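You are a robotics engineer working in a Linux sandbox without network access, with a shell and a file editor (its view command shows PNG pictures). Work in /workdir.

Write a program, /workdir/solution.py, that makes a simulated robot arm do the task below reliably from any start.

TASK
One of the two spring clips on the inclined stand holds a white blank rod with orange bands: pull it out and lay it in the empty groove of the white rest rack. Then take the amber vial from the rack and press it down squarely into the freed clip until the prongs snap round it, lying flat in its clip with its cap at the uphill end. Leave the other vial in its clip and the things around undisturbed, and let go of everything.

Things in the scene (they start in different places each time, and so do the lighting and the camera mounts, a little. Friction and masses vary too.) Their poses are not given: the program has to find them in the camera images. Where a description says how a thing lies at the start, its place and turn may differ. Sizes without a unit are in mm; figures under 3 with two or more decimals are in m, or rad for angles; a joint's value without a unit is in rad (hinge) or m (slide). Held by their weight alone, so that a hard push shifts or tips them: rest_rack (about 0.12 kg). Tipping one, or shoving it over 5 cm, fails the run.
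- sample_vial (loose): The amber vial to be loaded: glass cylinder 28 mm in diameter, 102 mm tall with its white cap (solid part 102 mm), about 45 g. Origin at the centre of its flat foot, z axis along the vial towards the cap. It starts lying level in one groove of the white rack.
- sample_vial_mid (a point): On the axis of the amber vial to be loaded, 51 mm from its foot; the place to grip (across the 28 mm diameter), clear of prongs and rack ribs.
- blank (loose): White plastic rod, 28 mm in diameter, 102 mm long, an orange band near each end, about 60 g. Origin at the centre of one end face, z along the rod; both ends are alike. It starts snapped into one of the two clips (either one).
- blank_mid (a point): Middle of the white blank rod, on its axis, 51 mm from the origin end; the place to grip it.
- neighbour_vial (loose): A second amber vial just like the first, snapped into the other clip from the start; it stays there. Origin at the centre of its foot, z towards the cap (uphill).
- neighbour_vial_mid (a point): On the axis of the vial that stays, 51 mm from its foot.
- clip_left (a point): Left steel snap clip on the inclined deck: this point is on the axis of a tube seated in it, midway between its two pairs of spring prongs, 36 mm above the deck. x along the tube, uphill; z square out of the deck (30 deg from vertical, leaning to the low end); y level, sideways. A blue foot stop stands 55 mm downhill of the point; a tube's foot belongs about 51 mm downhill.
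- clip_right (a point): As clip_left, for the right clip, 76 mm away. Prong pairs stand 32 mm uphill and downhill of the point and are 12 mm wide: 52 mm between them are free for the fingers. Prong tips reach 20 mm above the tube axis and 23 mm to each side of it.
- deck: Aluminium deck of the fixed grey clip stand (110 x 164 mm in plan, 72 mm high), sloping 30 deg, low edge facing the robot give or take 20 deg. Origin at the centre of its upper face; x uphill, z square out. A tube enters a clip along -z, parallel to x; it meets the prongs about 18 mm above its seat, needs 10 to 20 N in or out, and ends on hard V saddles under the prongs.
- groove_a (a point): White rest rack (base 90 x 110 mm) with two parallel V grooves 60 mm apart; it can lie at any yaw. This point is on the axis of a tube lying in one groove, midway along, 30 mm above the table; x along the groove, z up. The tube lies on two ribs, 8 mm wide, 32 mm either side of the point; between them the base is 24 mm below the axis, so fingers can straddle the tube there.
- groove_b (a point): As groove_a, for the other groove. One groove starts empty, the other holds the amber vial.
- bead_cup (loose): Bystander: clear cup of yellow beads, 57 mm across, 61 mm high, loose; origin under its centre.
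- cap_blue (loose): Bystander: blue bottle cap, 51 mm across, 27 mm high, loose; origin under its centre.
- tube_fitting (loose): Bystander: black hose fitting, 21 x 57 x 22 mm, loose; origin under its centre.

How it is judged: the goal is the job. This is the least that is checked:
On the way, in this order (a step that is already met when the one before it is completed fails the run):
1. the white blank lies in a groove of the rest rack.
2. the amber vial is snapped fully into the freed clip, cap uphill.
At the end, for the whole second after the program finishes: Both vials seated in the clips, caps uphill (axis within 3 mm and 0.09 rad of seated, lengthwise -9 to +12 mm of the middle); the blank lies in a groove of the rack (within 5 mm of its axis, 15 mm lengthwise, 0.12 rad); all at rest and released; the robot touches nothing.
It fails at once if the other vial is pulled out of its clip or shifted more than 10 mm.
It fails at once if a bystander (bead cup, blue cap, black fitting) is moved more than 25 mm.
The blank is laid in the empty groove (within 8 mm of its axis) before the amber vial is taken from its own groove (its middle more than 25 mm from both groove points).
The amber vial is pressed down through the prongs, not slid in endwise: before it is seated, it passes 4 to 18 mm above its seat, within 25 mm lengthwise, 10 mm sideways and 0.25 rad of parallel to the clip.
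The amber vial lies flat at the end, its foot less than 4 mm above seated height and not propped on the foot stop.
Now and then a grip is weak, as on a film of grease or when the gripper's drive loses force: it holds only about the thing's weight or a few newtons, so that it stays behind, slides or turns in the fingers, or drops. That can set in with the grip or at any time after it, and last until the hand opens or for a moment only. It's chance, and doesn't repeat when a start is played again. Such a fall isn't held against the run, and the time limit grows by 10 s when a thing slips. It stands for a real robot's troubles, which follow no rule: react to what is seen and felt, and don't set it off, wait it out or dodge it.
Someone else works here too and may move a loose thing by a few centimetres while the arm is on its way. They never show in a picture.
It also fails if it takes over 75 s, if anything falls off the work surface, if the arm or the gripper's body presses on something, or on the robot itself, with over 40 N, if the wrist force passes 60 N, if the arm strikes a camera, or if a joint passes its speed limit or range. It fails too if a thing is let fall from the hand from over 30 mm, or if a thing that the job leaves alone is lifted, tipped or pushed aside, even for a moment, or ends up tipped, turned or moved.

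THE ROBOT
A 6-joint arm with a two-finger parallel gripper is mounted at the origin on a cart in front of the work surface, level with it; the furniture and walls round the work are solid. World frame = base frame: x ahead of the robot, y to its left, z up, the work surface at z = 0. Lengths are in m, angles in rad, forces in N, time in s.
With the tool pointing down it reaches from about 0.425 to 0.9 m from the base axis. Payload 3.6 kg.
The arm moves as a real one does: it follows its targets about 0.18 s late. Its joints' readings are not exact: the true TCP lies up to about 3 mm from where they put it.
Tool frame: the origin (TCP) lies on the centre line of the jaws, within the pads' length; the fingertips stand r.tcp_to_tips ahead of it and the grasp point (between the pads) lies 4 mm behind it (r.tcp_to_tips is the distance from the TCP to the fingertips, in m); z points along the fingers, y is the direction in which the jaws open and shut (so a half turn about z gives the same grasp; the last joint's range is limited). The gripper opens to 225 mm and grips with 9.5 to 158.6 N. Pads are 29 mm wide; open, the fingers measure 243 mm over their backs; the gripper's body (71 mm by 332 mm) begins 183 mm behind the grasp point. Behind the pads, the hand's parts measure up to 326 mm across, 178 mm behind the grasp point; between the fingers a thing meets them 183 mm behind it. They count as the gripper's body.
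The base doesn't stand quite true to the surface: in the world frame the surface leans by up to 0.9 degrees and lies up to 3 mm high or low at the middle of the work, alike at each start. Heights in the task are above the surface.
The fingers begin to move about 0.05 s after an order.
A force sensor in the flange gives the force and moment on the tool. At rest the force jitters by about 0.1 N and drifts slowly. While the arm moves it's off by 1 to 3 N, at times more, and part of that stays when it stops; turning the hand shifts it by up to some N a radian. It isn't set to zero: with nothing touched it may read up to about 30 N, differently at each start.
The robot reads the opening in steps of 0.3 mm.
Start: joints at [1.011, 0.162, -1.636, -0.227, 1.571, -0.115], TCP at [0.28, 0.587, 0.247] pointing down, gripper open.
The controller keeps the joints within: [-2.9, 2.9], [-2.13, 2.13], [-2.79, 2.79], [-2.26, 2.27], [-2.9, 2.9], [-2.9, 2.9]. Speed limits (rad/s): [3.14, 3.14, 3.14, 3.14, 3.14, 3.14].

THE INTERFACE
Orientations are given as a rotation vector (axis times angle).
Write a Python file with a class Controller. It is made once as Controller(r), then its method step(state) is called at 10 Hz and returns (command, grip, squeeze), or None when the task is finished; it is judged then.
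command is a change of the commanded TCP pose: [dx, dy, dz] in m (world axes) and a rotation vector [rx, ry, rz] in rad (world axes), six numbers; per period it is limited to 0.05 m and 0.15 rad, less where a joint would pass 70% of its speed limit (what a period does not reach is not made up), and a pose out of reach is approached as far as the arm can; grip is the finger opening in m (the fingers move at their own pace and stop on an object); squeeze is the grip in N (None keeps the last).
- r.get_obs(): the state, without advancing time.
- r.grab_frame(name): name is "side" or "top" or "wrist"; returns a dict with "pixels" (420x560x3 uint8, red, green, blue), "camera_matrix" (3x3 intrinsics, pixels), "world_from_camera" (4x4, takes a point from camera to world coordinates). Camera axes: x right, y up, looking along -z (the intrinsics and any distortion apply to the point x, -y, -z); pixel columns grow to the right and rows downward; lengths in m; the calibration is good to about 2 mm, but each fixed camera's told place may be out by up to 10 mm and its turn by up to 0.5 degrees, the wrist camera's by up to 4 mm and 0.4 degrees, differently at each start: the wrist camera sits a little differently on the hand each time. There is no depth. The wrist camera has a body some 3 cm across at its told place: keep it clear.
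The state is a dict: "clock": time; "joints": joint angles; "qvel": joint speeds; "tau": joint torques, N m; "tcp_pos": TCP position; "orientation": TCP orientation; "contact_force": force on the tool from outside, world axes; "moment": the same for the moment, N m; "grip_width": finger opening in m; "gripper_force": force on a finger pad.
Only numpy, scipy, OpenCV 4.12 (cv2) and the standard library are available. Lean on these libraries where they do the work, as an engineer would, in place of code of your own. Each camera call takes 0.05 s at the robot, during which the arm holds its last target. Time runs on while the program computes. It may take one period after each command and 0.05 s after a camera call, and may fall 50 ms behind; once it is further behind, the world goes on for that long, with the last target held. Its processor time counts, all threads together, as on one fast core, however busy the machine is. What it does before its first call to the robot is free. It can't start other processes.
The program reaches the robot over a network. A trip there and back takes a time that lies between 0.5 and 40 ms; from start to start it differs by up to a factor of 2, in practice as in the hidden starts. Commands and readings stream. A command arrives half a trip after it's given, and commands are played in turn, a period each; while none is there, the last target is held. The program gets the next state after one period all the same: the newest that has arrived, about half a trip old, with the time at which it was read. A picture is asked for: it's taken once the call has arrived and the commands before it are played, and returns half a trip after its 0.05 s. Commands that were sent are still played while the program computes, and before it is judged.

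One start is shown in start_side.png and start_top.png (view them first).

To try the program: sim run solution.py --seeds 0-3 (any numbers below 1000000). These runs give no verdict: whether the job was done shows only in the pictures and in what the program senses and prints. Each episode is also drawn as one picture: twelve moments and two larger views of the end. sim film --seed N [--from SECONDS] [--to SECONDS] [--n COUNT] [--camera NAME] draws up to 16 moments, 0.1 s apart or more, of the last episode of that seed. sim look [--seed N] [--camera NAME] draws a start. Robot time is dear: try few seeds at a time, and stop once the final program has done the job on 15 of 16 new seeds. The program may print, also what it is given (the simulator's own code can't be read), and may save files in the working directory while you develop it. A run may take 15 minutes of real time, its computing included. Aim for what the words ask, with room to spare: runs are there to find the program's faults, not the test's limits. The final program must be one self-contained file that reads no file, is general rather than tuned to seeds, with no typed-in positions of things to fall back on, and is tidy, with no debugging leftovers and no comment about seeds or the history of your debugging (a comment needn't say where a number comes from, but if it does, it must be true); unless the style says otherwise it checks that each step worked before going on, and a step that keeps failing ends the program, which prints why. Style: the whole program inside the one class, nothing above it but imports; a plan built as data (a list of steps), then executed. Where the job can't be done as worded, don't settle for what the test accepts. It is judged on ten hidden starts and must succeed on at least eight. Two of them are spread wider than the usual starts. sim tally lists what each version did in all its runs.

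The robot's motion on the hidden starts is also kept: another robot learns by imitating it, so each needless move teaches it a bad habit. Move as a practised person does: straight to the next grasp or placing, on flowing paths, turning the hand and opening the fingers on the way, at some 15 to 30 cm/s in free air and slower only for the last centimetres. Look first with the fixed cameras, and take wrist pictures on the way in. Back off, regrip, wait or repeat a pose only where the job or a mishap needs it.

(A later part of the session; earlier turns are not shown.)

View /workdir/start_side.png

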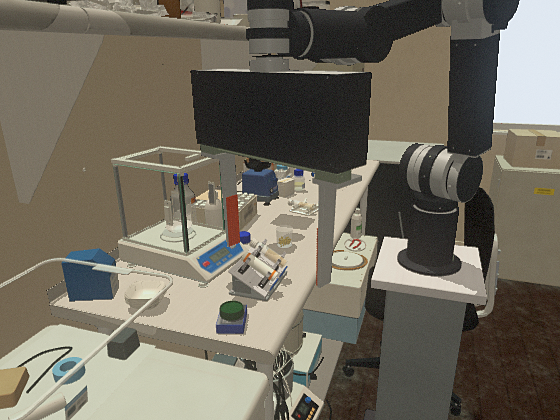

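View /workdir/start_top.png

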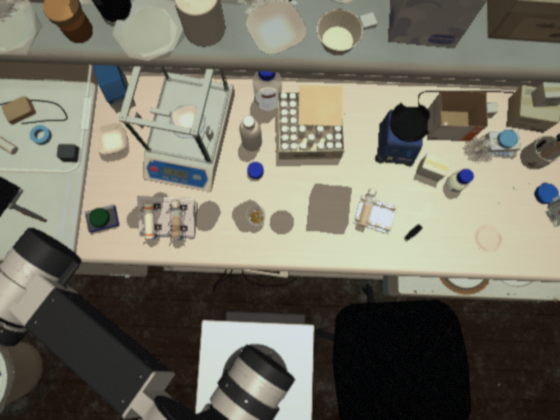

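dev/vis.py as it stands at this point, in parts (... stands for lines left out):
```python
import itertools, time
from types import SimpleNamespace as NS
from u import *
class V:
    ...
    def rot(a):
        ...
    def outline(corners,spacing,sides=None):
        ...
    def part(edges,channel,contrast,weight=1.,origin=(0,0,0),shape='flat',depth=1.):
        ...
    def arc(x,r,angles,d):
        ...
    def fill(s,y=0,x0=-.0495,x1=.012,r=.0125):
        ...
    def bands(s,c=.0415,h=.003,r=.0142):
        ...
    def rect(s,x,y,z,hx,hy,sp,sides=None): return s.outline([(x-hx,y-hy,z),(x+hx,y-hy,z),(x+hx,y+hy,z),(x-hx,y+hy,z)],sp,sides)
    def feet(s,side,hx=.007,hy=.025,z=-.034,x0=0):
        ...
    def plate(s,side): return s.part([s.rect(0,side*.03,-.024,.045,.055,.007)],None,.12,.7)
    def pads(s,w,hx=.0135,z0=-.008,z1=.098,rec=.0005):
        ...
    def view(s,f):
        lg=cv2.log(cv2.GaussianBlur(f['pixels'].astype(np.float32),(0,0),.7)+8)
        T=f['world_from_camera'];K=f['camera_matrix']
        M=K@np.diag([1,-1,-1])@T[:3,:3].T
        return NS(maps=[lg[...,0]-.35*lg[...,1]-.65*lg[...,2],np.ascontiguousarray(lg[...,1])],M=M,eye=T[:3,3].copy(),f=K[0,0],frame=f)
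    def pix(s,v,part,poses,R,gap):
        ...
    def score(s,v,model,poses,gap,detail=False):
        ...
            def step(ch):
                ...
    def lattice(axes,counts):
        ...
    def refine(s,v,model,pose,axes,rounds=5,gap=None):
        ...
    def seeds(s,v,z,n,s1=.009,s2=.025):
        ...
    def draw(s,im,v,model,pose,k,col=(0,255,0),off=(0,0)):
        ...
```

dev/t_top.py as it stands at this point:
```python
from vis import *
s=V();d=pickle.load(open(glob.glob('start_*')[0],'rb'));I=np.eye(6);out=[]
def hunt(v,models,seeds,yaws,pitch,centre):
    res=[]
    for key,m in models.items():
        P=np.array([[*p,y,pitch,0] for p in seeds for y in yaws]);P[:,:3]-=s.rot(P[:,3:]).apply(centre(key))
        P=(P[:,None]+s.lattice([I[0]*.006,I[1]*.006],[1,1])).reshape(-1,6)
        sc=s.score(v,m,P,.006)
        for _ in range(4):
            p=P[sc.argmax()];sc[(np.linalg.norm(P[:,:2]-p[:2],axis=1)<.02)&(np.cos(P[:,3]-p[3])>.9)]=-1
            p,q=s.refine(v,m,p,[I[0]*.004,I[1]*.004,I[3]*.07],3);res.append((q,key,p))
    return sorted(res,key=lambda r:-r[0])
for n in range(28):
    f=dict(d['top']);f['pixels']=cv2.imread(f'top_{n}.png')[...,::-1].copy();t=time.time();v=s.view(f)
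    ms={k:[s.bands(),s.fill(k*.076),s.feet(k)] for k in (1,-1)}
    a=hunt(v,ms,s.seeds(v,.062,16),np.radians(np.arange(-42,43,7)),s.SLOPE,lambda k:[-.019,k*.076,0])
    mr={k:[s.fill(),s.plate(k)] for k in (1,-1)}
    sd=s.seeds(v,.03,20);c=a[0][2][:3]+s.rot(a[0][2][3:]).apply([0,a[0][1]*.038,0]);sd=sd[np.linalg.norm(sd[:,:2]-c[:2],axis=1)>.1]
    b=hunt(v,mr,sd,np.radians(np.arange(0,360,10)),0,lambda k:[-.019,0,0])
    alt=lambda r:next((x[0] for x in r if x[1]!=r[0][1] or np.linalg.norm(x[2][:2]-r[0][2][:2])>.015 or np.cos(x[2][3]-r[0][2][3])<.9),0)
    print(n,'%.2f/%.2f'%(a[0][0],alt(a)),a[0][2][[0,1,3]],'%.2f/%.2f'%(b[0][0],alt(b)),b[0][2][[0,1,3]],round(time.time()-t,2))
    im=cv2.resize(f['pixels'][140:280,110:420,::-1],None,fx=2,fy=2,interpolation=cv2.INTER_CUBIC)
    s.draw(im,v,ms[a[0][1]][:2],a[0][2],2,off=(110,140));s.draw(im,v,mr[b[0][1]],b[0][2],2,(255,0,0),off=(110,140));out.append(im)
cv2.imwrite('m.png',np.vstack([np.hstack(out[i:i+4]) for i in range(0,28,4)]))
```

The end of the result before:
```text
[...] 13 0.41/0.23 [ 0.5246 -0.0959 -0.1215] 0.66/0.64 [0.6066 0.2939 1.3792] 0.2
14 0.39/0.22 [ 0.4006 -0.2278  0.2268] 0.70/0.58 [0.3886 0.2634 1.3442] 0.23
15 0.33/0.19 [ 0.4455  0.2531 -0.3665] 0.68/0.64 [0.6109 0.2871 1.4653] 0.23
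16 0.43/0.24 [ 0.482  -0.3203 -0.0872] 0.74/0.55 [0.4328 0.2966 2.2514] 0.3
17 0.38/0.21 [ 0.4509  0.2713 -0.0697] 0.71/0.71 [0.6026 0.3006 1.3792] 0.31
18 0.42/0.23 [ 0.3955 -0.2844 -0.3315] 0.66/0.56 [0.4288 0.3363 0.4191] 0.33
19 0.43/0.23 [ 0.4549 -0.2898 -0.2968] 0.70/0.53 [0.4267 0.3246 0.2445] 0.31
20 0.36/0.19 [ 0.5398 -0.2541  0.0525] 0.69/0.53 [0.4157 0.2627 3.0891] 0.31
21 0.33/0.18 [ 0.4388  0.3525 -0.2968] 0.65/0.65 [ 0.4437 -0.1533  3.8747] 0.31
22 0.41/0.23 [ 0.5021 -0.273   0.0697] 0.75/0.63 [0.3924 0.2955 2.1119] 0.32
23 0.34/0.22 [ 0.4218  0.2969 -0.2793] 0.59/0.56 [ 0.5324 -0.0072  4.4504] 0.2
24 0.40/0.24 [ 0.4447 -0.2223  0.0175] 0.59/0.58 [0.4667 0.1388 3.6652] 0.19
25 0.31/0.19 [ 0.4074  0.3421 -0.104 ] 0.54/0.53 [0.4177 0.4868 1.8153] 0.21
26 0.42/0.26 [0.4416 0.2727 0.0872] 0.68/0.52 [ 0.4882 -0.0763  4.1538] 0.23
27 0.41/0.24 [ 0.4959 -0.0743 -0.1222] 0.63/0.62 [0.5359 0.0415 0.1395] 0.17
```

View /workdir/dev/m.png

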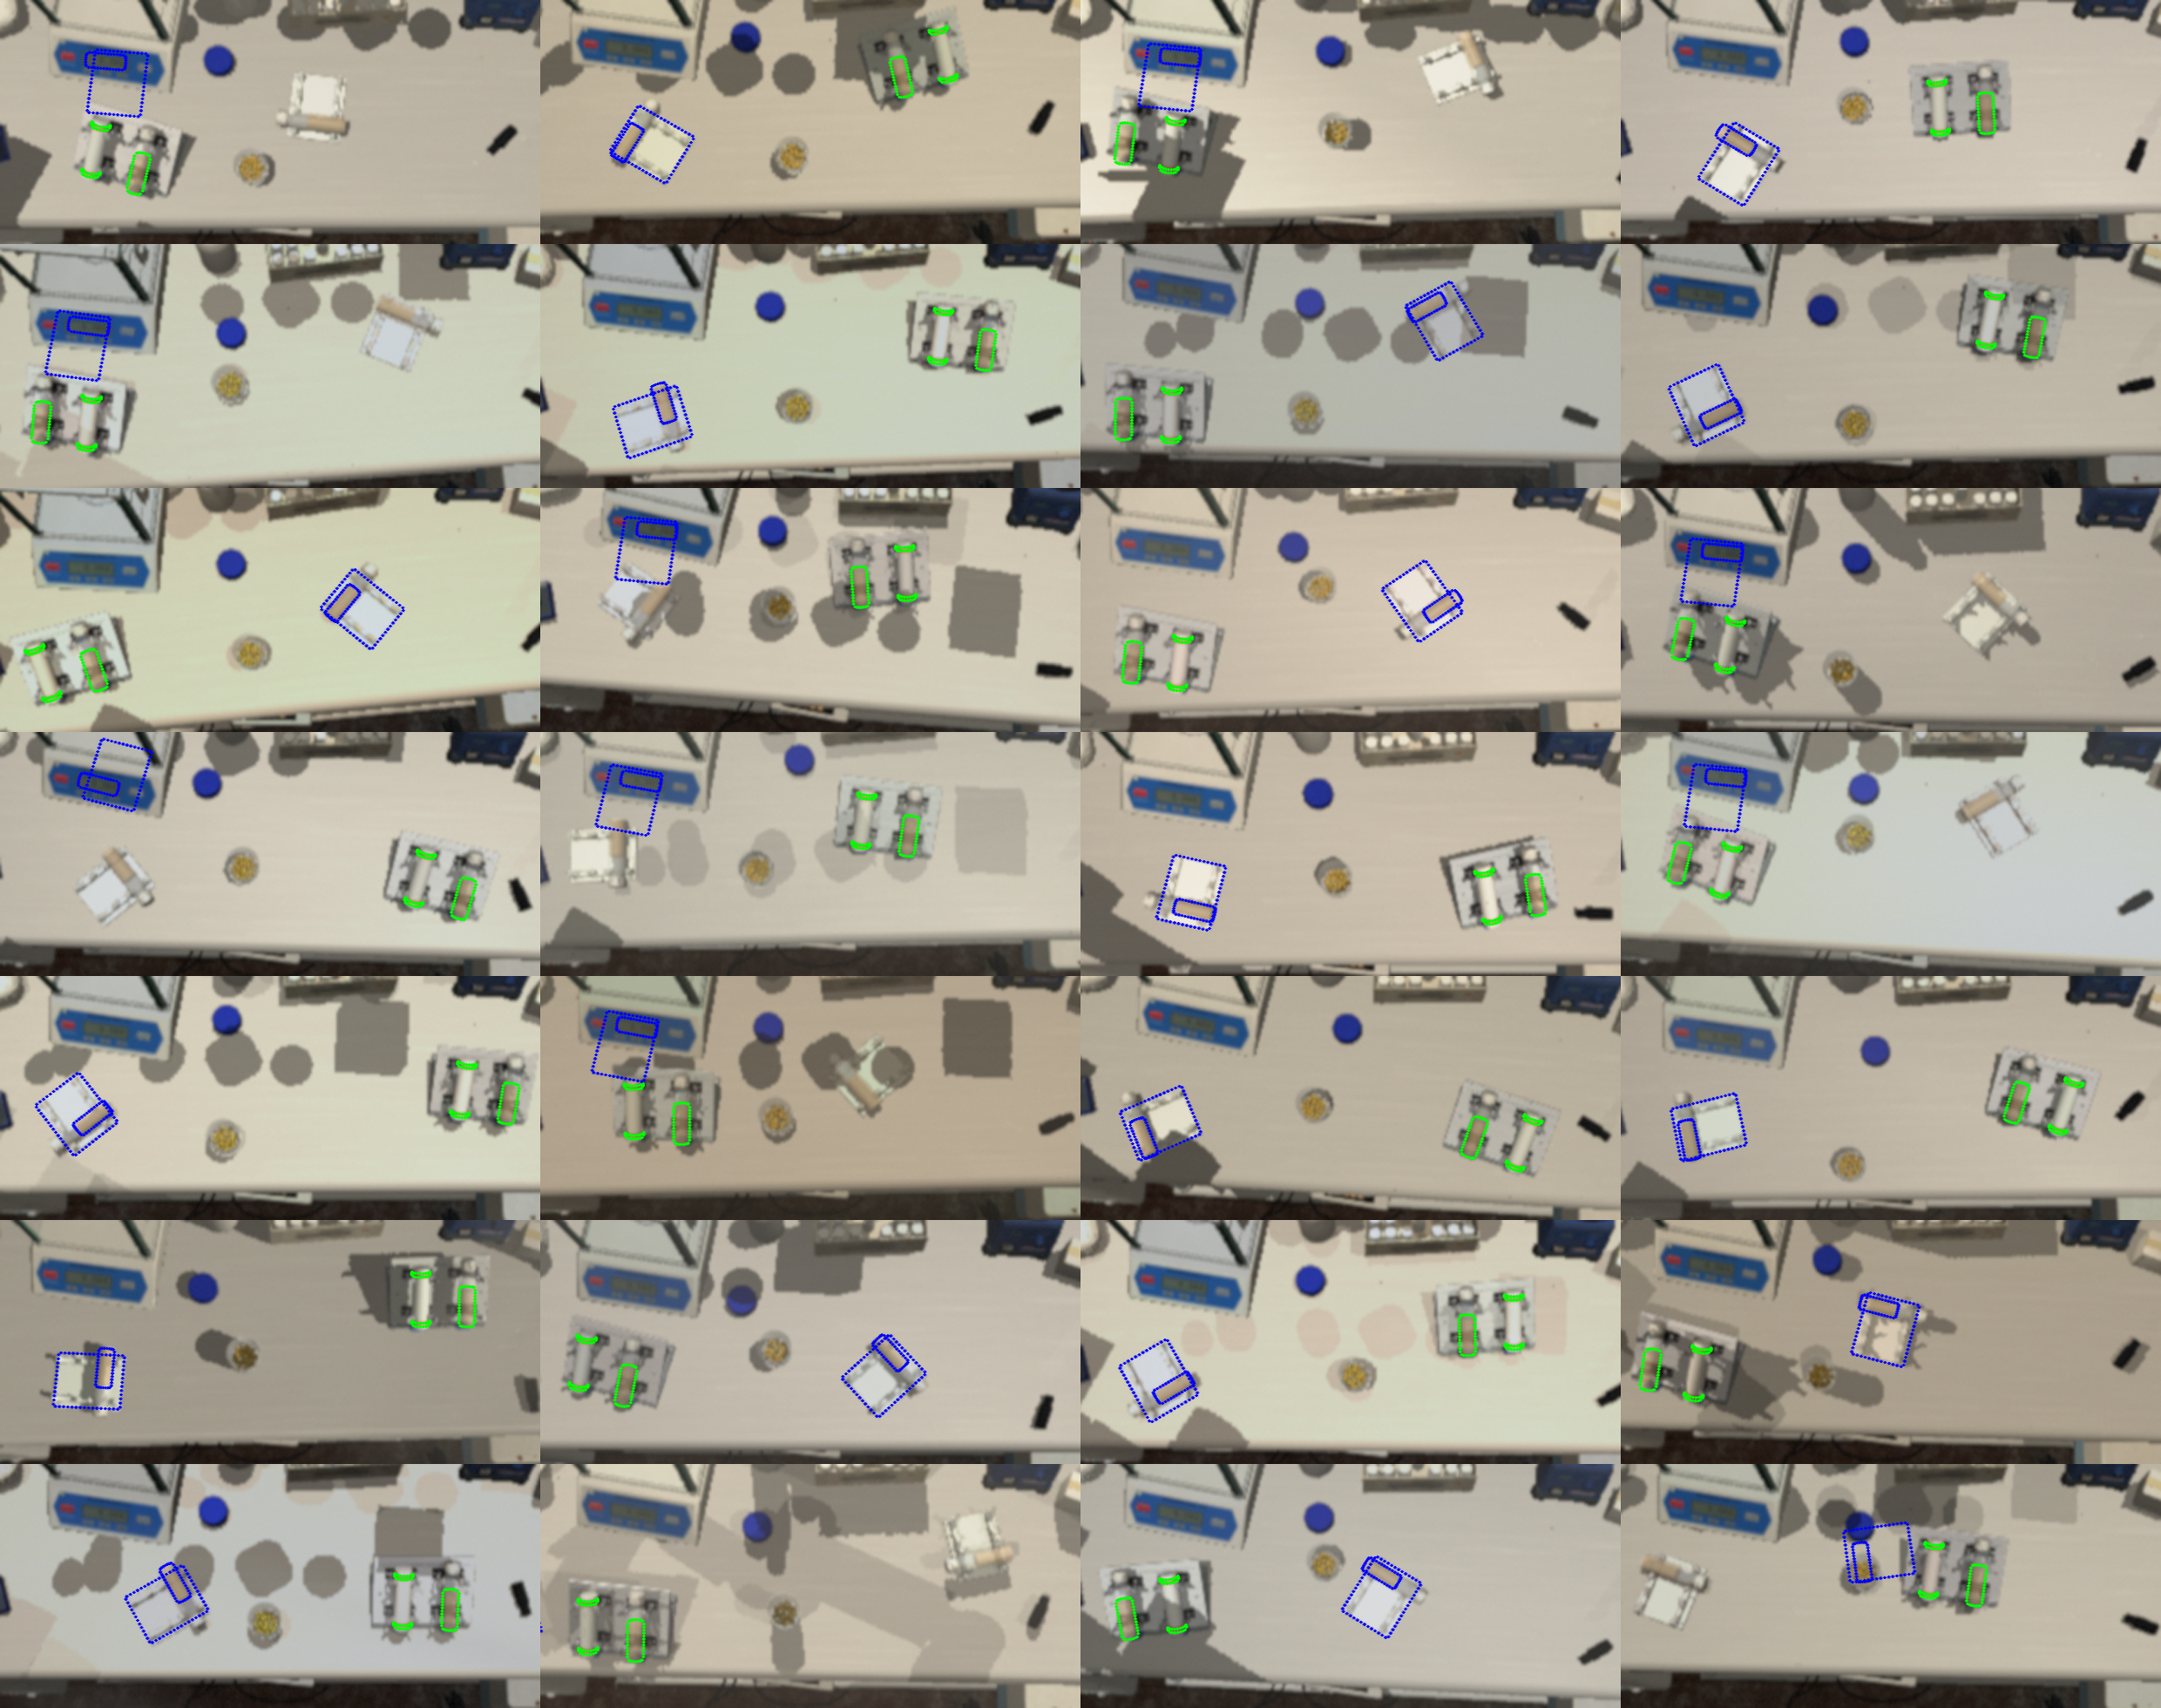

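```bash
cd /workdir/dev; python3 - <<'E'
s=open('vis.py').read()
s=s.replace("return NS(maps=[lg[...,0]-.35*lg[...,1]-.65*lg[...,2],","w=lg[...,0]-.5*lg[...,1]-.5*lg[...,2];g=lg[::6,::6,1];w=np.maximum(w,np.median(w[::6,::6][g>np.median(g)])-.12)\n        return NS(maps=[w,")
open('vis.py','w').write(s)
s=open('t_top.py').read()
s=s.replace("b=hunt(v,mr,sd,np.radians(np.arange(0,360,10)),0,lambda k:[-.019,0,0])","""b0=hunt(v,{0:[s.fill()]},sd,np.radians(np.arange(0,180,10)),0,lambda k:[-.019,0,0]);p=b0[0][2];b=[]
    print('   fill %.2f/%.2f'%(b0[0][0],next((x[0] for x in b0 if np.linalg.norm(x[2][:2]-p[:2])>.03),0)),end=' ')
    for flip in (0,1):
        q=p.copy();ax=np.r_[np.cos(p[3]),np.sin(p[3]),0,0,0,0];q=q-flip*.0375*ax+flip*np.pi*I[3]
        for k in (1,-1):
            P=q+s.lattice([ax*.003,np.r_[-ax[1],ax[0],0,0,0,0]*.002,I[3]*.04],[3,1,2]);sc=s.score(v,[s.plate(k)],P,.0035);b.append((sc.max(),k,P[sc.argmax()]))
    b.sort(key=lambda r:-r[0])""")
open('t_top.py','w').write(s)
E
python3 t_top.py
```

View /workdir/dev/m.png

```text
   fill 0.52/0.45 0 0.36/0.19 [ 0.4268  0.2671 -0.314 ] 0.74/0.42 [ 0.4782 -0.0832  1.4313] 0.1
   fill 0.49/0.46 1 0.43/0.23 [ 0.5811 -0.2265  0.2793] 0.73/0.44 [0.459  0.2822 5.7646] 0.09
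   fill 0.46/0.42 2 0.35/0.20 [ 0.4344  0.274  -0.2443] 0.73/0.50 [ 0.5886 -0.2158  3.5882] 0.09
   fill 0.48/0.48 3 0.39/0.22 [ 0.4937 -0.0865  0.0872] 0.38/0.33 [0.5287 0.0344 5.6716] 0.09
   fill 0.50/0.49 4 0.36/0.20 [ 0.3811  0.2759 -0.2093] 0.75/0.55 [ 0.5639 -0.2338  4.3108] 0.1
   fill 0.58/0.49 5 0.42/0.23 [ 0.5182 -0.2201 -0.0872] 0.76/0.39 [0.3992 0.2257 3.4782] 0.09
   fill 0.44/0.40 6 0.32/0.18 [ 0.3934  0.2736 -0.1047] 0.65/0.50 [ 0.5847 -0.1531  5.2635] 0.09
   fill 0.58/0.46 7 0.45/0.25 [ 0.5447 -0.1709 -0.1572] 0.87/0.71 [0.3926 0.2841 2.0419] 0.1
   fill 0.58/0.45 8 0.44/0.24 [0.3703 0.3473 0.2618] 0.79/0.46 [ 0.5032 -0.139   5.5851] 0.09
   fill 0.46/0.46 9 0.41/0.22 [ 0.5307 -0.1643  0.0872] 0.79/0.57 [0.4842 0.2546 2.5935] 0.1
   fill 0.45/0.40 10 0.32/0.18 [ 0.3874  0.2598 -0.2093] 0.68/0.37 [ 0.4725 -0.1463  2.1869] 0.09
   fill 0.45/0.41 11 0.34/0.19 [ 0.4155  0.2456 -0.3315] 0.70/0.37 [ 0.4903 -0.1904  3.9672] 0.09
   fill 0.49/0.43 12 0.41/0.21 [ 0.4289 -0.2483 -0.2268] 0.79/0.43 [0.449  0.2293 3.8222] 0.1
   fill 0.45/0.45 13 0.39/0.21 [ 0.5246 -0.0959 -0.1215] 0.62/0.52 [0.489  0.3113 3.2916] 0.1
   fill 0.51/0.48 14 0.37/0.20 [ 0.4006 -0.2278  0.2268] 0.81/0.57 [0.3868 0.2628 1.3438] 0.1
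   fill 0.51/0.41 15 0.31/0.17 [ 0.4456  0.2527 -0.3665] 0.62/0.40 [ 0.5645 -0.1701  5.276 ] 0.09
   fill 0.51/0.43 16 0.41/0.22 [ 0.482  -0.3203 -0.0872] 0.86/0.53 [0.4344 0.2979 2.2114] 0.1
   fill 0.48/0.39 17 0.36/0.20 [ 0.4509  0.2713 -0.0697] 0.75/0.54 [ 0.5015 -0.0852  0.6931] 0.1
   fill 0.49/0.46 18 0.40/0.21 [ 0.3955 -0.2844 -0.3315] 0.75/0.55 [0.4263 0.3369 0.4191] 0.1
   fill 0.47/0.42 19 0.41/0.22 [ 0.4549 -0.2898 -0.2968] 0.86/0.44 [0.4262 0.3255 0.2445] 0.1
   fill 0.51/0.51 20 0.34/0.18 [ 0.5398 -0.2541  0.035 ] 0.83/0.40 [0.4112 0.2615 3.0541] 0.1
   fill 0.43/0.38 21 0.31/0.16 [ 0.4388  0.3525 -0.2968] 0.78/0.41 [ 0.4457 -0.1515  3.9372] 0.13
   fill 0.55/0.48 22 0.39/0.21 [ 0.5021 -0.273   0.0697] 0.83/0.64 [0.3925 0.2981 2.0719] 0.13
   fill 0.43/0.42 23 0.32/0.20 [ 0.422   0.2968 -0.2793] 0.71/0.39 [ 0.5296 -0.0166  4.5254] 0.12
   fill 0.52/0.46 24 0.38/0.23 [ 0.4447 -0.2223  0.0175] 0.57/0.39 [0.4691 0.1383 3.6827] 0.14
   fill 0.37/0.32 25 0.30/0.18 [ 0.4074  0.3421 -0.104 ] 0.61/0.46 [ 0.5199 -0.2963  1.7628] 0.12
   fill 0.48/0.43 26 0.40/0.23 [0.4416 0.2727 0.0872] 0.76/0.42 [ 0.4885 -0.0759  4.1713] 0.1
   fill 0.46/0.45 27 0.39/0.22 [ 0.4959 -0.0743 -0.1222] 0.65/0.47 [0.4986 0.019  4.824 ] 0.1
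```

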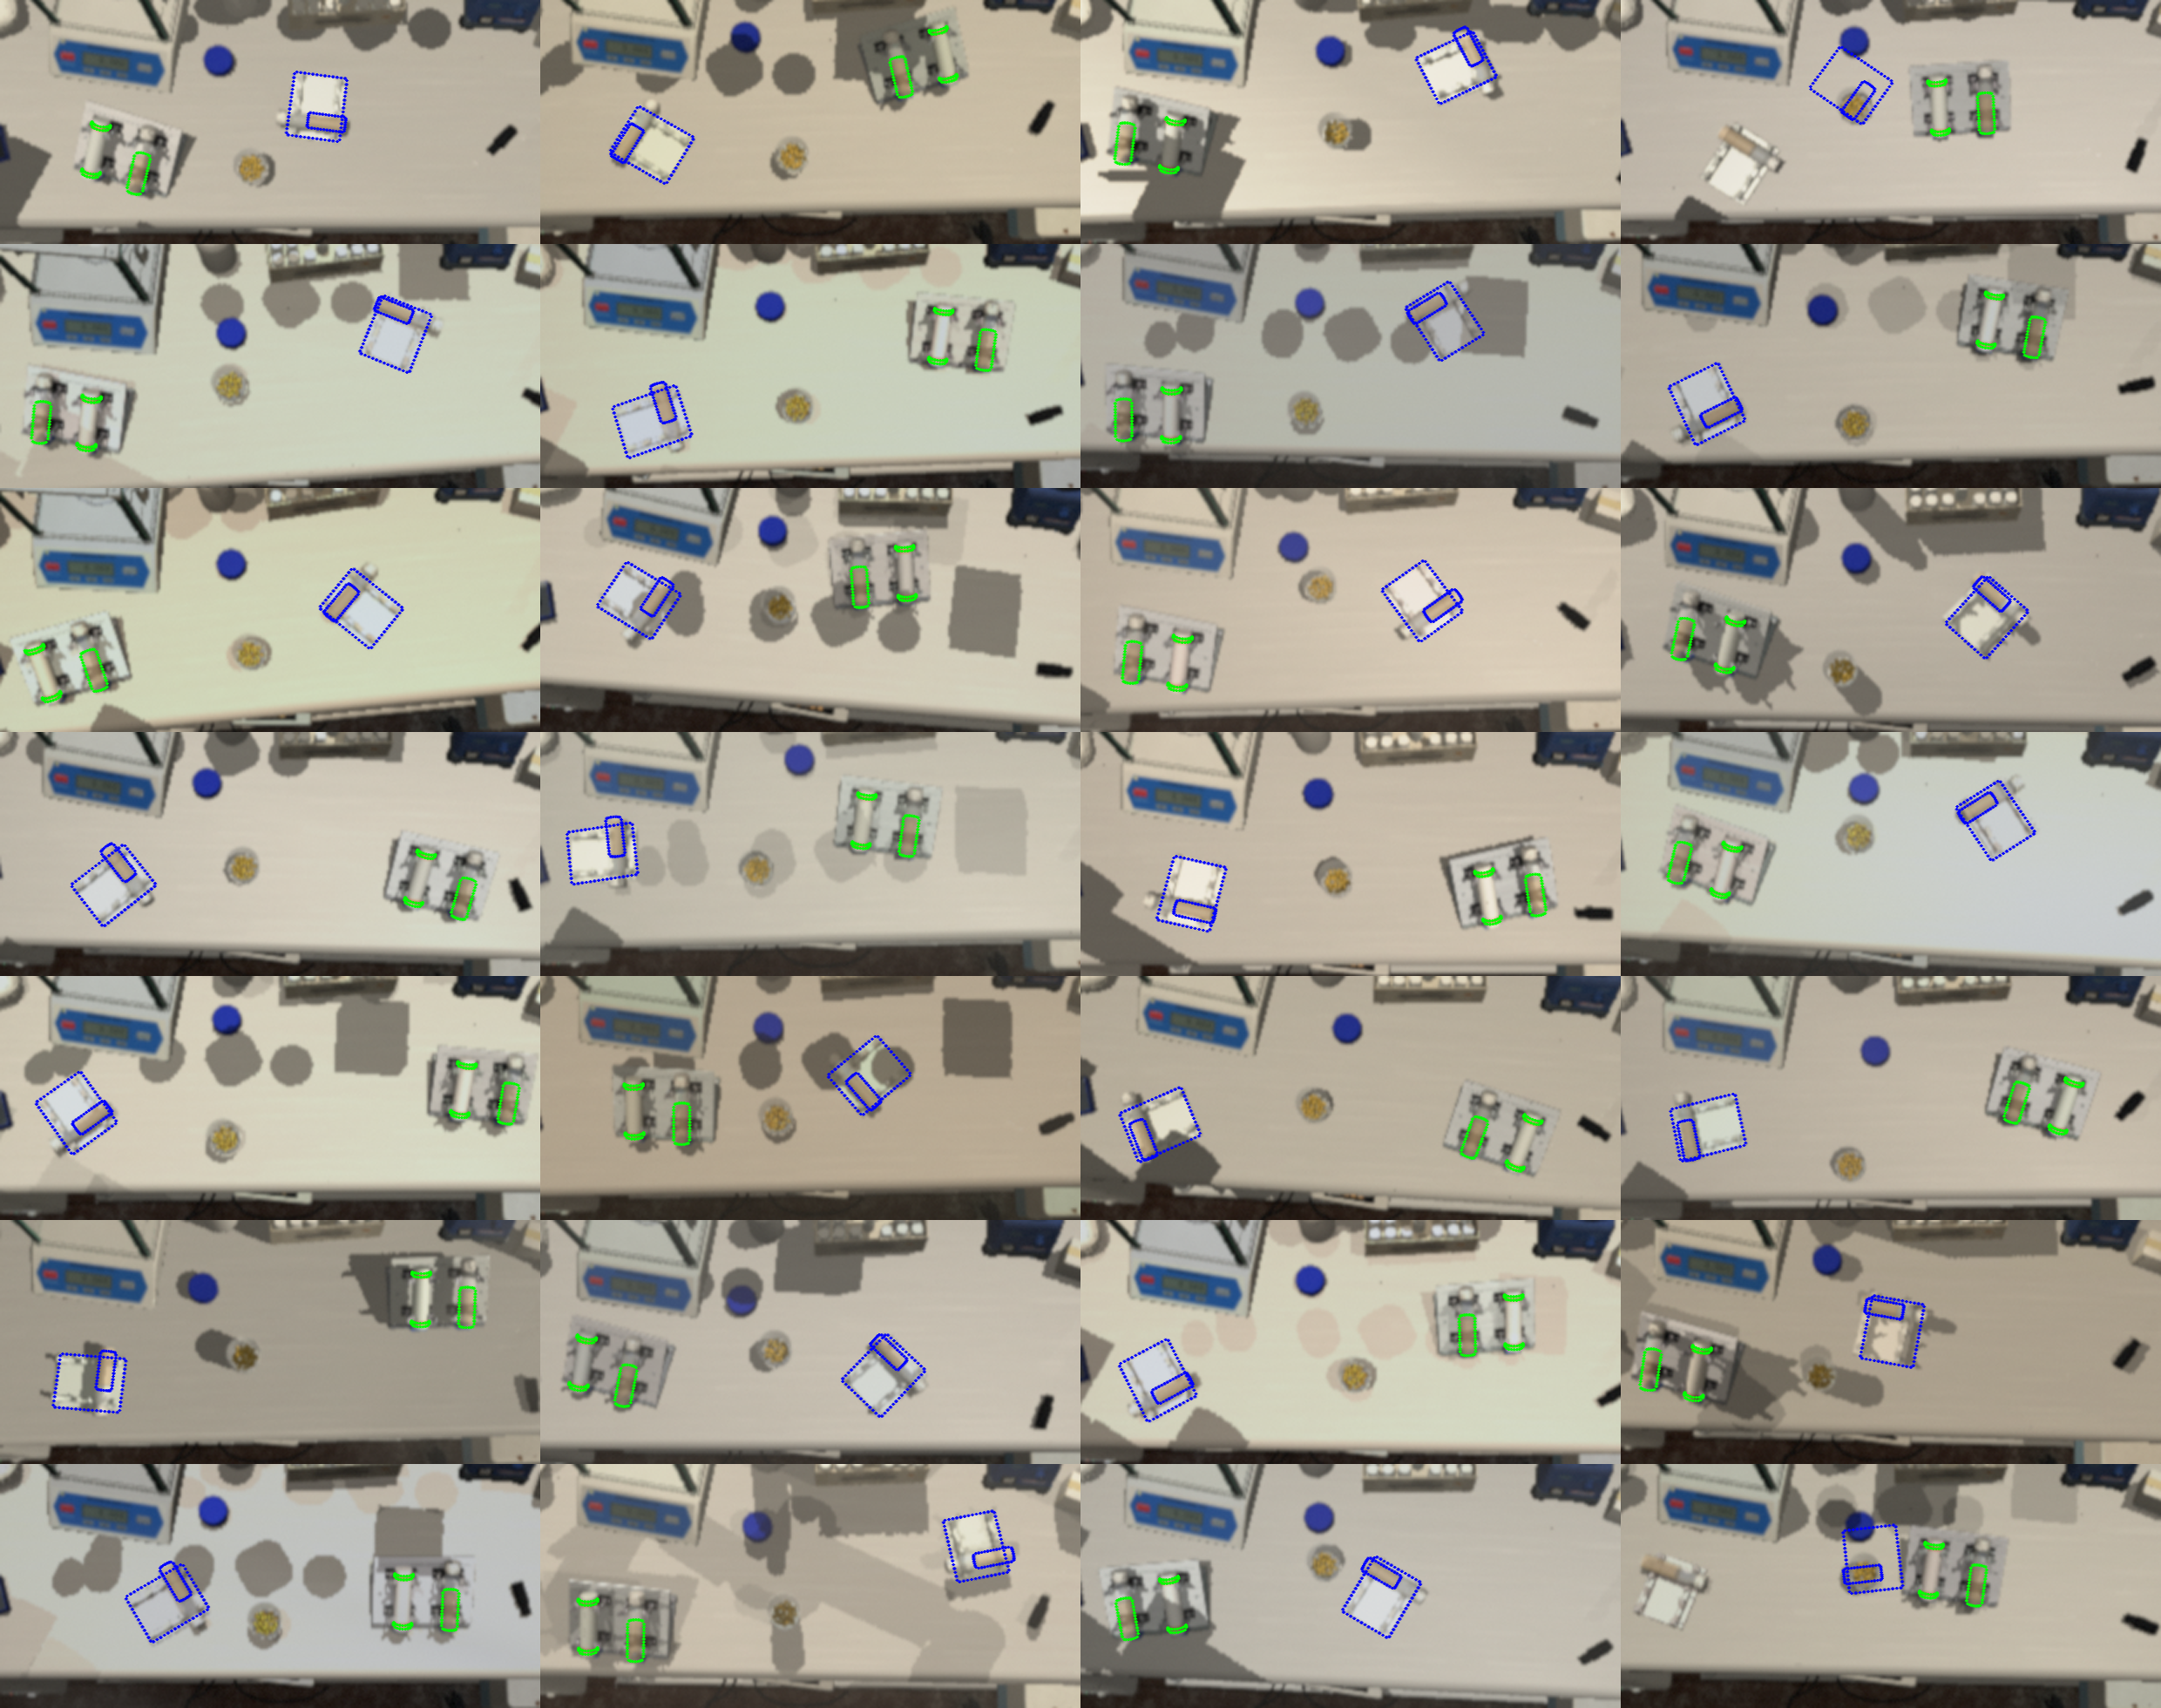

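```bash
cd /workdir/dev; python3 - <<'E'
s=open('vis.py').read()
s=s.replace("w=lg[...,0]-.5*lg[...,1]-.5*lg[...,2];g=lg[::6,::6,1];w=np.maximum(w,np.median(w[::6,::6][g>np.median(g)])-.12)",
"g=lg[::6,::6].reshape(-1,3);lg=lg-np.median(g[g[:,1]>np.median(g[:,1])],0);rg=lg[...,0]-lg[...,1];gb=lg[...,1]-lg[...,2];w=np.maximum(rg+.5*gb-np.maximum(gb-2*np.maximum(rg,0)-.05,0),-.12)")
open('vis.py','w').write(s)
E
python3 t_top.py | awk '{print $2,$3,$4,$0}' | cut -c1-24,55-140 | head -30
cat > t_cal.py <<'E'
from vis import *
from scipy.optimize import minimize
s=V();d=pickle.load(open(glob.glob('start_*')[0],'rb'));I=np.eye(6)
log,pics=pickle.load(open('p1.pkl','rb'))
F=np.diag([1,-1,-1.])
def Th(o):
    T=np.eye(4);T[:3,:3]=Rot.from_rotvec(o['orientation']).as_matrix()@F;T[:3,3]=o['tcp_pos'];return T
allp=[(d['wrist'],d['obs'])]+pics
mount=np.linalg.inv(Th(d['obs']))@d['wrist']['world_from_camera']
hv=[(s.view(dict(f,world_from_camera=mount)),o['grip_width']) for f,o in allp]
for v,w in hv:
    p,q=s.refine(v,s.pads(w),np.zeros(6),[I[0]*.003,I[1]*.003,I[2]*.003,I[3]*.01],6);print(round(w,3),p*1000,q)
def cost(x): return -sum(s.score(v,s.pads(w,x[4]/1e3,-.008,x[5]/1e3,x[6]/1e3),np.r_[x[:4]/1e3,0,0][None],.001)[0] for v,w in hv if w>.09)
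r=minimize(cost,[-3,-1,0,0,13.5,98,.5],method='Powell');print(r.x,r.fun)
x=r.x;C=np.eye(4);C[:3,:3]=s.rot([x[3]/1e3,0,0]).as_matrix();C[:3,3]=x[:3]/1e3
cam=np.linalg.inv(C)@mount
wv=[s.view(dict(f,world_from_camera=f['world_from_camera']@np.linalg.inv(mount)@cam)) for f,o in pics]
for v in wv: v.maps[0][v.maps[0]>99]=np.nan
def ax(v,p,k=.003):
    e=p[:3]-v.eye;return [I[0]*k,I[1]*k,np.r_[e/np.linalg.norm(e),0,0,0]*k*2,I[3]*k*10]
for i in (3,4,5,7):
    p=np.array([.48,-.085,.03,1.44,0,0]);p,q=s.refine(wv[i],[s.fill()],p,ax(wv[i],p),6);print('vial',i,p,q)
for i in (0,1,9,10,11):
    p=np.array([.415,.263,.072,-.28,s.SLOPE,0])
    for nm,m in (('all',[s.bands(),s.fill(-.076),s.feet(-1)]),('bands',[s.bands()]),('feet',[s.feet(-1)])):
        p2,q=s.refine(wv[i],m,p,ax(wv[i],p),6);print('stand',i,nm,p2,q)
def c2(x): return -sum(s.score(wv[i],[s.fill(0,-.0495,x[4]/1e3,x[5]/1e3)],np.r_[x[:4]/1e3,0,0][None],.0011)[0] for i in (3,4,5,7))
r=minimize(c2,[480,-85,30,1440,12,12.5],method='Powell');print(r.x,r.fun)
def c3(x):
    x=x/1e3;return -sum(s.score(wv[i],[s.bands(x[4],x[5],x[6]),s.feet(-1,x[7],x[8],x[9],x[10]),s.fill(-.076,x[11],x[12])],np.r_[x[:4],s.SLOPE,0][None],.0011)[0] for i in (0,1,9,10,11))
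r=minimize(c3,[415,263,72,-280,41.5,3,14.2,7,25,-34,0,-49.5,12],method='Powell');print(r.x,r.fun)
E
python3 t_cal.py
```

```text
0.52/0.28 0 0.36/0.19   0.4268  0.2671 -0.314 ] 0.74/0.42 [ 0.4782 -0.0832  1.4313] 0.14
0.49/0.33 1 0.42/0.22   0.5811 -0.2265  0.2793] 0.73/0.44 [0.459  0.2822 5.7646] 0.11
0.46/0.32 2 0.35/0.20   0.4344  0.274  -0.2443] 0.73/0.50 [ 0.5886 -0.2158  3.5882] 0.11
0.48/0.28 3 0.39/0.22   0.4937 -0.0865  0.0872] 0.65/0.37 [0.4403 0.2296 4.1938] 0.11
0.50/0.23 4 0.36/0.20   0.3811  0.2759 -0.2093] 0.75/0.55 [ 0.5639 -0.2338  4.3108] 0.1
0.58/0.56 5 0.42/0.23   0.5182 -0.2201 -0.0872] 0.76/0.39 [0.3992 0.2257 3.4782] 0.11
0.44/0.00 6 0.32/0.18   0.3934  0.2736 -0.1222] 0.65/0.50 [ 0.5862 -0.1522  5.2455] 0.1
0.58/0.24 7 0.45/0.25   0.5447 -0.1709 -0.1572] 0.87/0.71 [0.3926 0.2841 2.0419] 0.1
0.58/0.36 8 0.44/0.24   .3703 0.3463 0.2618] 0.79/0.49 [ 0.5038 -0.1397  5.5851] 0.1
0.46/0.39 9 0.41/0.22   0.5307 -0.1643  0.0872] 0.79/0.57 [0.4842 0.2546 2.5935] 0.13
0.45/0.32 10 0.32/0.18  [ 0.3874  0.2598 -0.2093] 0.68/0.37 [ 0.4725 -0.1463  2.1869] 0.12
0.45/0.28 11 0.34/0.19  [ 0.4155  0.2456 -0.3315] 0.70/0.37 [ 0.4903 -0.1904  3.9672] 0.1
0.49/0.25 12 0.41/0.21  [ 0.4289 -0.2483 -0.2268] 0.79/0.43 [0.449  0.2293 3.8222] 0.09
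0.45/0.45 13 0.39/0.21  [ 0.5246 -0.0959 -0.1215] 0.62/0.52 [0.489  0.3113 3.2916] 0.11
0.51/0.31 14 0.37/0.20  [ 0.4006 -0.2278  0.2268] 0.81/0.57 [0.3868 0.2628 1.3438] 0.1
0.51/0.27 15 0.31/0.17  [ 0.4456  0.2527 -0.3665] 0.62/0.40 [ 0.5645 -0.1701  5.276 ] 0.14
0.51/0.27 16 0.41/0.23  [ 0.482  -0.3203 -0.0872] 0.86/0.53 [0.4344 0.2979 2.2114] 0.14
0.48/0.34 17 0.36/0.20  [ 0.4509  0.2713 -0.0697] 0.75/0.54 [ 0.5015 -0.0852  0.6931] 0.11
0.49/0.29 18 0.40/0.21  [ 0.3955 -0.2844 -0.3315] 0.75/0.55 [0.4263 0.3369 0.4191] 0.12
0.47/0.36 19 0.41/0.22  [ 0.4549 -0.2898 -0.2968] 0.86/0.44 [0.4262 0.3255 0.2445] 0.13
0.51/0.51 20 0.34/0.18  [ 0.5398 -0.2541  0.035 ] 0.83/0.40 [0.4112 0.2615 3.0541] 0.11
0.43/0.32 21 0.31/0.16  [ 0.4388  0.3525 -0.2968] 0.78/0.41 [ 0.4457 -0.1515  3.9372] 0.1
0.56/0.00 22 0.39/0.21  [ 0.5021 -0.273   0.0697] 0.83/0.63 [0.3929 0.2977 2.0719] 0.14
0.43/0.30 23 0.32/0.20  [ 0.422   0.2968 -0.2793] 0.71/0.39 [ 0.5296 -0.0166  4.5254] 0.09
0.52/0.25 24 0.38/0.23  [ 0.4447 -0.2223  0.0175] 0.57/0.39 [0.4691 0.1383 3.6827] 0.09
0.37/0.31 25 0.30/0.18  [ 0.4074  0.3421 -0.104 ] 0.61/0.46 [ 0.5199 -0.2963  1.7628] 0.09
0.48/0.33 26 0.40/0.23  [0.4416 0.2727 0.0872] 0.76/0.42 [ 0.4885 -0.0759  4.1713] 0.08
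0.45/0.34 27 0.39/0.22  [ 0.4959 -0.0743 -0.1222] 0.69/0.56 [0.5039 0.3511 4.3283] 0.08
0.225 [-2.25   -2.0625  1.0313  5.      0.      0.    ] 0.5486984
0.06 [ 0.75   -3.      7.7813  9.0625  0.      0.    ] 0.24804665
0.1 [ -1.2188  -2.8125   4.9688 -13.4375   0.       0.    ] 0.37046444
0.05 [ 1.125  -3.      7.5938  9.0625  0.      0.    ] 0.23019348
0.15 [-1.5938 -2.4375  2.625  -0.9375  0.      0.    ] 0.49550304
0.15 [-1.7812 -2.25    2.5313  3.4375  0.      0.    ] 0.48471686
0.15 [-1.5938 -2.25    2.4375  3.4375  0.      0.    ] 0.48839837
0.15 [-1.7813 -2.5312  3.     -5.9375  0.      0.    ] 0.5109735
0.15 [-1.5    -2.25    2.7188  3.125   0.      0.    ] 0.5254225
0.06 [ 0.4688 -2.9062  7.3125  0.3125  0.      0.    ] 0.26132894
0.06 [ 0.75   -3.      7.3125  8.125   0.      0.    ] 0.27043977
0.06 [ 0.9375 -3.      7.6875  2.5     0.      0.    ] 0.27285498
0.06 [ 0.8438 -2.9062  7.4063  9.0625  0.      0.    ] 0.2788248
[-2.4376 -2.1712  0.913   1.4342 14.0414 98.0142  1.098 ] -3.3247418
vial 3 [ 0.4698 -0.0832  0.0323  1.4541  0.      0.    ] 0.43827087
vial 4 [ 0.467  -0.0858  0.022   1.4484  0.      0.    ] 0.46157286
vial 5 [ 0.4709 -0.0805  0.0215  1.4541  0.      0.    ] 0.47296378
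vial 7 [ 0.4675 -0.0824  0.022   1.4512  0.      0.    ] 0.51099366
stand 0 all [ 0.4171  0.2678  0.0637 -0.3147  0.5236  0.    ] 0.2586766
stand 0 bands [ 0.4141  0.2694  0.0524 -0.3119  0.5236  0.    ] 0.37544015
stand 0 feet [ 0.4181  0.2663  0.0707 -0.2969  0.5236  0.    ] 0.30083585
stand 1 all [ 0.4164  0.2665  0.0648 -0.3006  0.5236  0.    ] 0.29696408
stand 1 bands [ 0.4137  0.2691  0.0555 -0.3109  0.5236  0.    ] 0.34993127
stand 1 feet [ 0.4179  0.2674  0.0602 -0.3006  0.5236  0.    ] 0.28994846
stand 9 all [ 0.417   0.2658  0.062  -0.3016  0.5236  0.    ] 0.24194531
stand 9 bands [ 0.4159  0.2682  0.0506 -0.3259  0.5236  0.    ] 0.39622524
stand 9 feet [ 0.4179  0.2652  0.0744 -0.2922  0.5236  0.    ] 0.22188415
stand 10 all [ 0.4182  0.2655  0.0624 -0.2988  0.5236  0.    ] 0.3042561
stand 10 bands [ 0.4195  0.2672  0.0526 -0.3166  0.5236  0.    ] 0.5241702
stand 10 feet [ 0.417   0.2653  0.0676 -0.2884  0.5236  0.    ] 0.2498519
stand 11 all [ 0.4183  0.2647  0.0629 -0.2922  0.5236  0.    ] 0.32067764
stand 11 bands [ 0.4192  0.2663  0.0546 -0.3006  0.5236  0.    ] 0.5792544
stand 11 feet [ 0.4173  0.2644  0.0673 -0.2903  0.5236  0.    ] 0.2543079
[ 470.4276  -82.2039   32.8749 1435.951    10.5685   12.0408] -1.6684098
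[ 417.7527  265.6231   69.3145 -297.4941   39.6855    2.5781   14.1       8.756    24.7352  -32.7558    0.1163  -48.5761   11.1421] -1.4330142
```

```bash
cd /workdir/dev; python3 - <<'E'
s=open('vis.py').read()
a=s.index("    def pads(");b=s.index("    def view(")
s=s[:a]+'''    def pads(s,w,hx=.014,z0=-.008,z1=.098,rec=.0,t=.002):
        e=[]
        for k in (-1,1):
            y=k*(w/2+rec);Y=y+k*t
            e+=[s.outline([(-hx,y,z0),(hx,y,z0),(hx,y,z1),(-hx,y,z1)],.004,(0,3)),s.outline([(-hx,Y,z0),(hx,Y,z0),(hx,Y,z1),(-hx,Y,z1)],.004,(1,2))]
        return [s.part(e,0,.8)]
'''+s[b:]
s=s.replace("1.4*px","2*px")
open('vis.py','w').write(s)
s=open('t_cal.py').read()
s=s.replace("x[6]/1e3),np.r_[x[:4]/1e3,0,0][None],.001)","x[6]/1e3,x[7]/1e3),np.r_[x[:4]/1e3,0,0][None],.0015)").replace("13.5,98,.5]","13.5,98,.5,2]").replace(".0011",".0017")
s=s.replace("[480,-85,30,1440,12,12.5]","[470,-82.5,31,1450,11,12]")
s=s.replace("[415,263,72,-280,41.5,3,14.2,7,25,-34,0,-49.5,12]","[417.7,265.6,69.3,-297,40,2.6,14.2,8,25,-33,0,-48.6,11]")
s=s.replace("x=r.x;C","""for v,w in hv[:6]:
    p,q=s.refine(v,s.pads(w,r.x[4]/1e3,-.008,*r.x[5:]/1e3),np.zeros(6),[I[0]*.003,I[1]*.003,I[2]*.003,I[3]*.01],6);print(round(w,3),p*1000,q)
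x=r.x;C""")
s+='''
x=r.x/1e3;out=[]
m=[s.bands(x[4],x[5],x[6]),s.feet(-1,x[7],x[8],x[9],x[10]),s.fill(-.076,x[11],x[12])]
for i,u,w in ((1,152,150),(11,190,200)):
    im=cv2.resize(pics[i][0]['pixels'][w:w+160,u:u+200,::-1],None,fx=5,fy=5,interpolation=cv2.INTER_CUBIC);s.draw(im,wv[i],m,np.r_[x[:4],s.SLOPE,0],5,off=(u,w));out.append(im)
cv2.imwrite('m.png',np.hstack(out))
'''
open('t_cal.py','w').write(s)
E
python3 t_cal.py | tail -29
```

View /workdir/dev/m.png

```text
0.06 [ -2.625   -2.0625   0.375  -21.875    0.       0.    ] 0.36270094
[-3.0608 -1.6696  1.0458  7.0133 12.9984 94.3088  0.9258  1.8226] -4.27819
0.225 [-3.2812 -1.5938  0.75    7.1875  0.      0.    ] 0.6572543
0.06 [-4.0312 -1.5938 -0.375  -6.5625  0.      0.    ] 0.32483587
0.1 [ -4.125   -2.625    2.25   -35.9375   0.       0.    ] 0.4645577
0.05 [-3.8438 -1.7813  0.6563 -2.8125  0.      0.    ] 0.30468628
0.15 [-3.2812 -2.3438  1.3125 -8.4375  0.      0.    ] 0.6065397
0.15 [-3.2812 -1.875   0.8438  3.125   0.      0.    ] 0.62806773
vial 3 [ 0.4704 -0.0835  0.0318  1.4466  0.      0.    ] 0.5272188
vial 4 [ 0.4677 -0.0851  0.0224  1.4372  0.      0.    ] 0.55306524
vial 5 [ 0.4704 -0.0803  0.0192  1.4475  0.      0.    ] 0.5673742
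vial 7 [ 0.4682 -0.0815  0.0222  1.4409  0.      0.    ] 0.5965104
stand 0 all [ 0.4176  0.2675  0.0628 -0.3166  0.5236  0.    ] 0.32444385
stand 0 bands [ 0.4145  0.2693  0.0512 -0.31    0.5236  0.    ] 0.45275038
stand 0 feet [ 0.4193  0.2658  0.0633 -0.3016  0.5236  0.    ] 0.3554936
stand 1 all [ 0.4168  0.266   0.0639 -0.3034  0.5236  0.    ] 0.3666746
stand 1 bands [ 0.4142  0.2687  0.0551 -0.3147  0.5236  0.    ] 0.42248467
stand 1 feet [ 0.4192  0.2666  0.0609 -0.3063  0.5236  0.    ] 0.3619333
stand 9 all [ 0.4178  0.2655  0.0629 -0.3025  0.5236  0.    ] 0.2845884
stand 9 bands [ 0.4167  0.2677  0.0513 -0.3269  0.5236  0.    ] 0.45334616
stand 9 feet [ 0.4189  0.2646  0.074  -0.2875  0.5236  0.    ] 0.24983977
stand 10 all [ 0.4191  0.2652  0.0622 -0.3044  0.5236  0.    ] 0.3530928
stand 10 bands [ 0.4201  0.2669  0.0539 -0.3306  0.5236  0.    ] 0.588743
stand 10 feet [ 0.4176  0.265   0.069  -0.2969  0.5236  0.    ] 0.28580505
stand 11 all [ 0.4188  0.2646  0.0634 -0.3006  0.5236  0.    ] 0.38228306
stand 11 bands [ 0.4196  0.266   0.0532 -0.3063  0.5236  0.    ] 0.6710873
stand 11 feet [ 0.4178  0.264   0.0671 -0.2978  0.5236  0.    ] 0.29295692
[ 469.6827  -82.1799   30.3578 1445.5414   10.981    11.926 ] -2.1833065
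[ 418.318   265.1846   69.0394 -302.5051   39.7278    2.6016   14.1035    8.9648   24.9621  -33.1037   -0.0001  -48.6723   10.9128] -1.8480673
```

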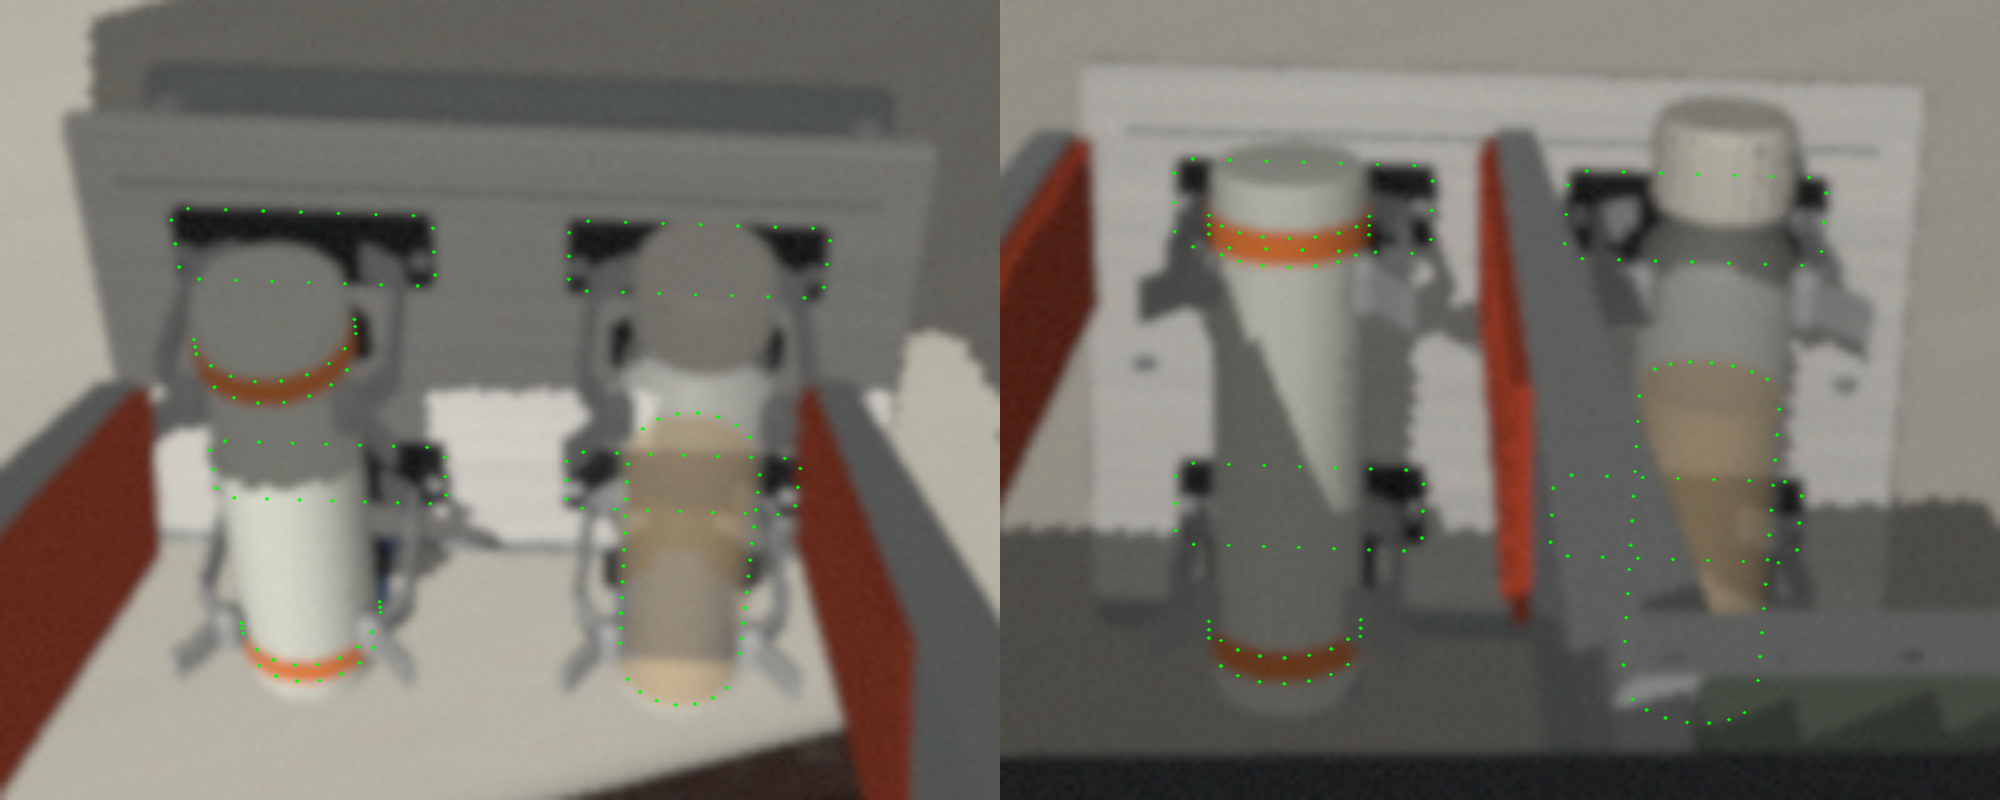

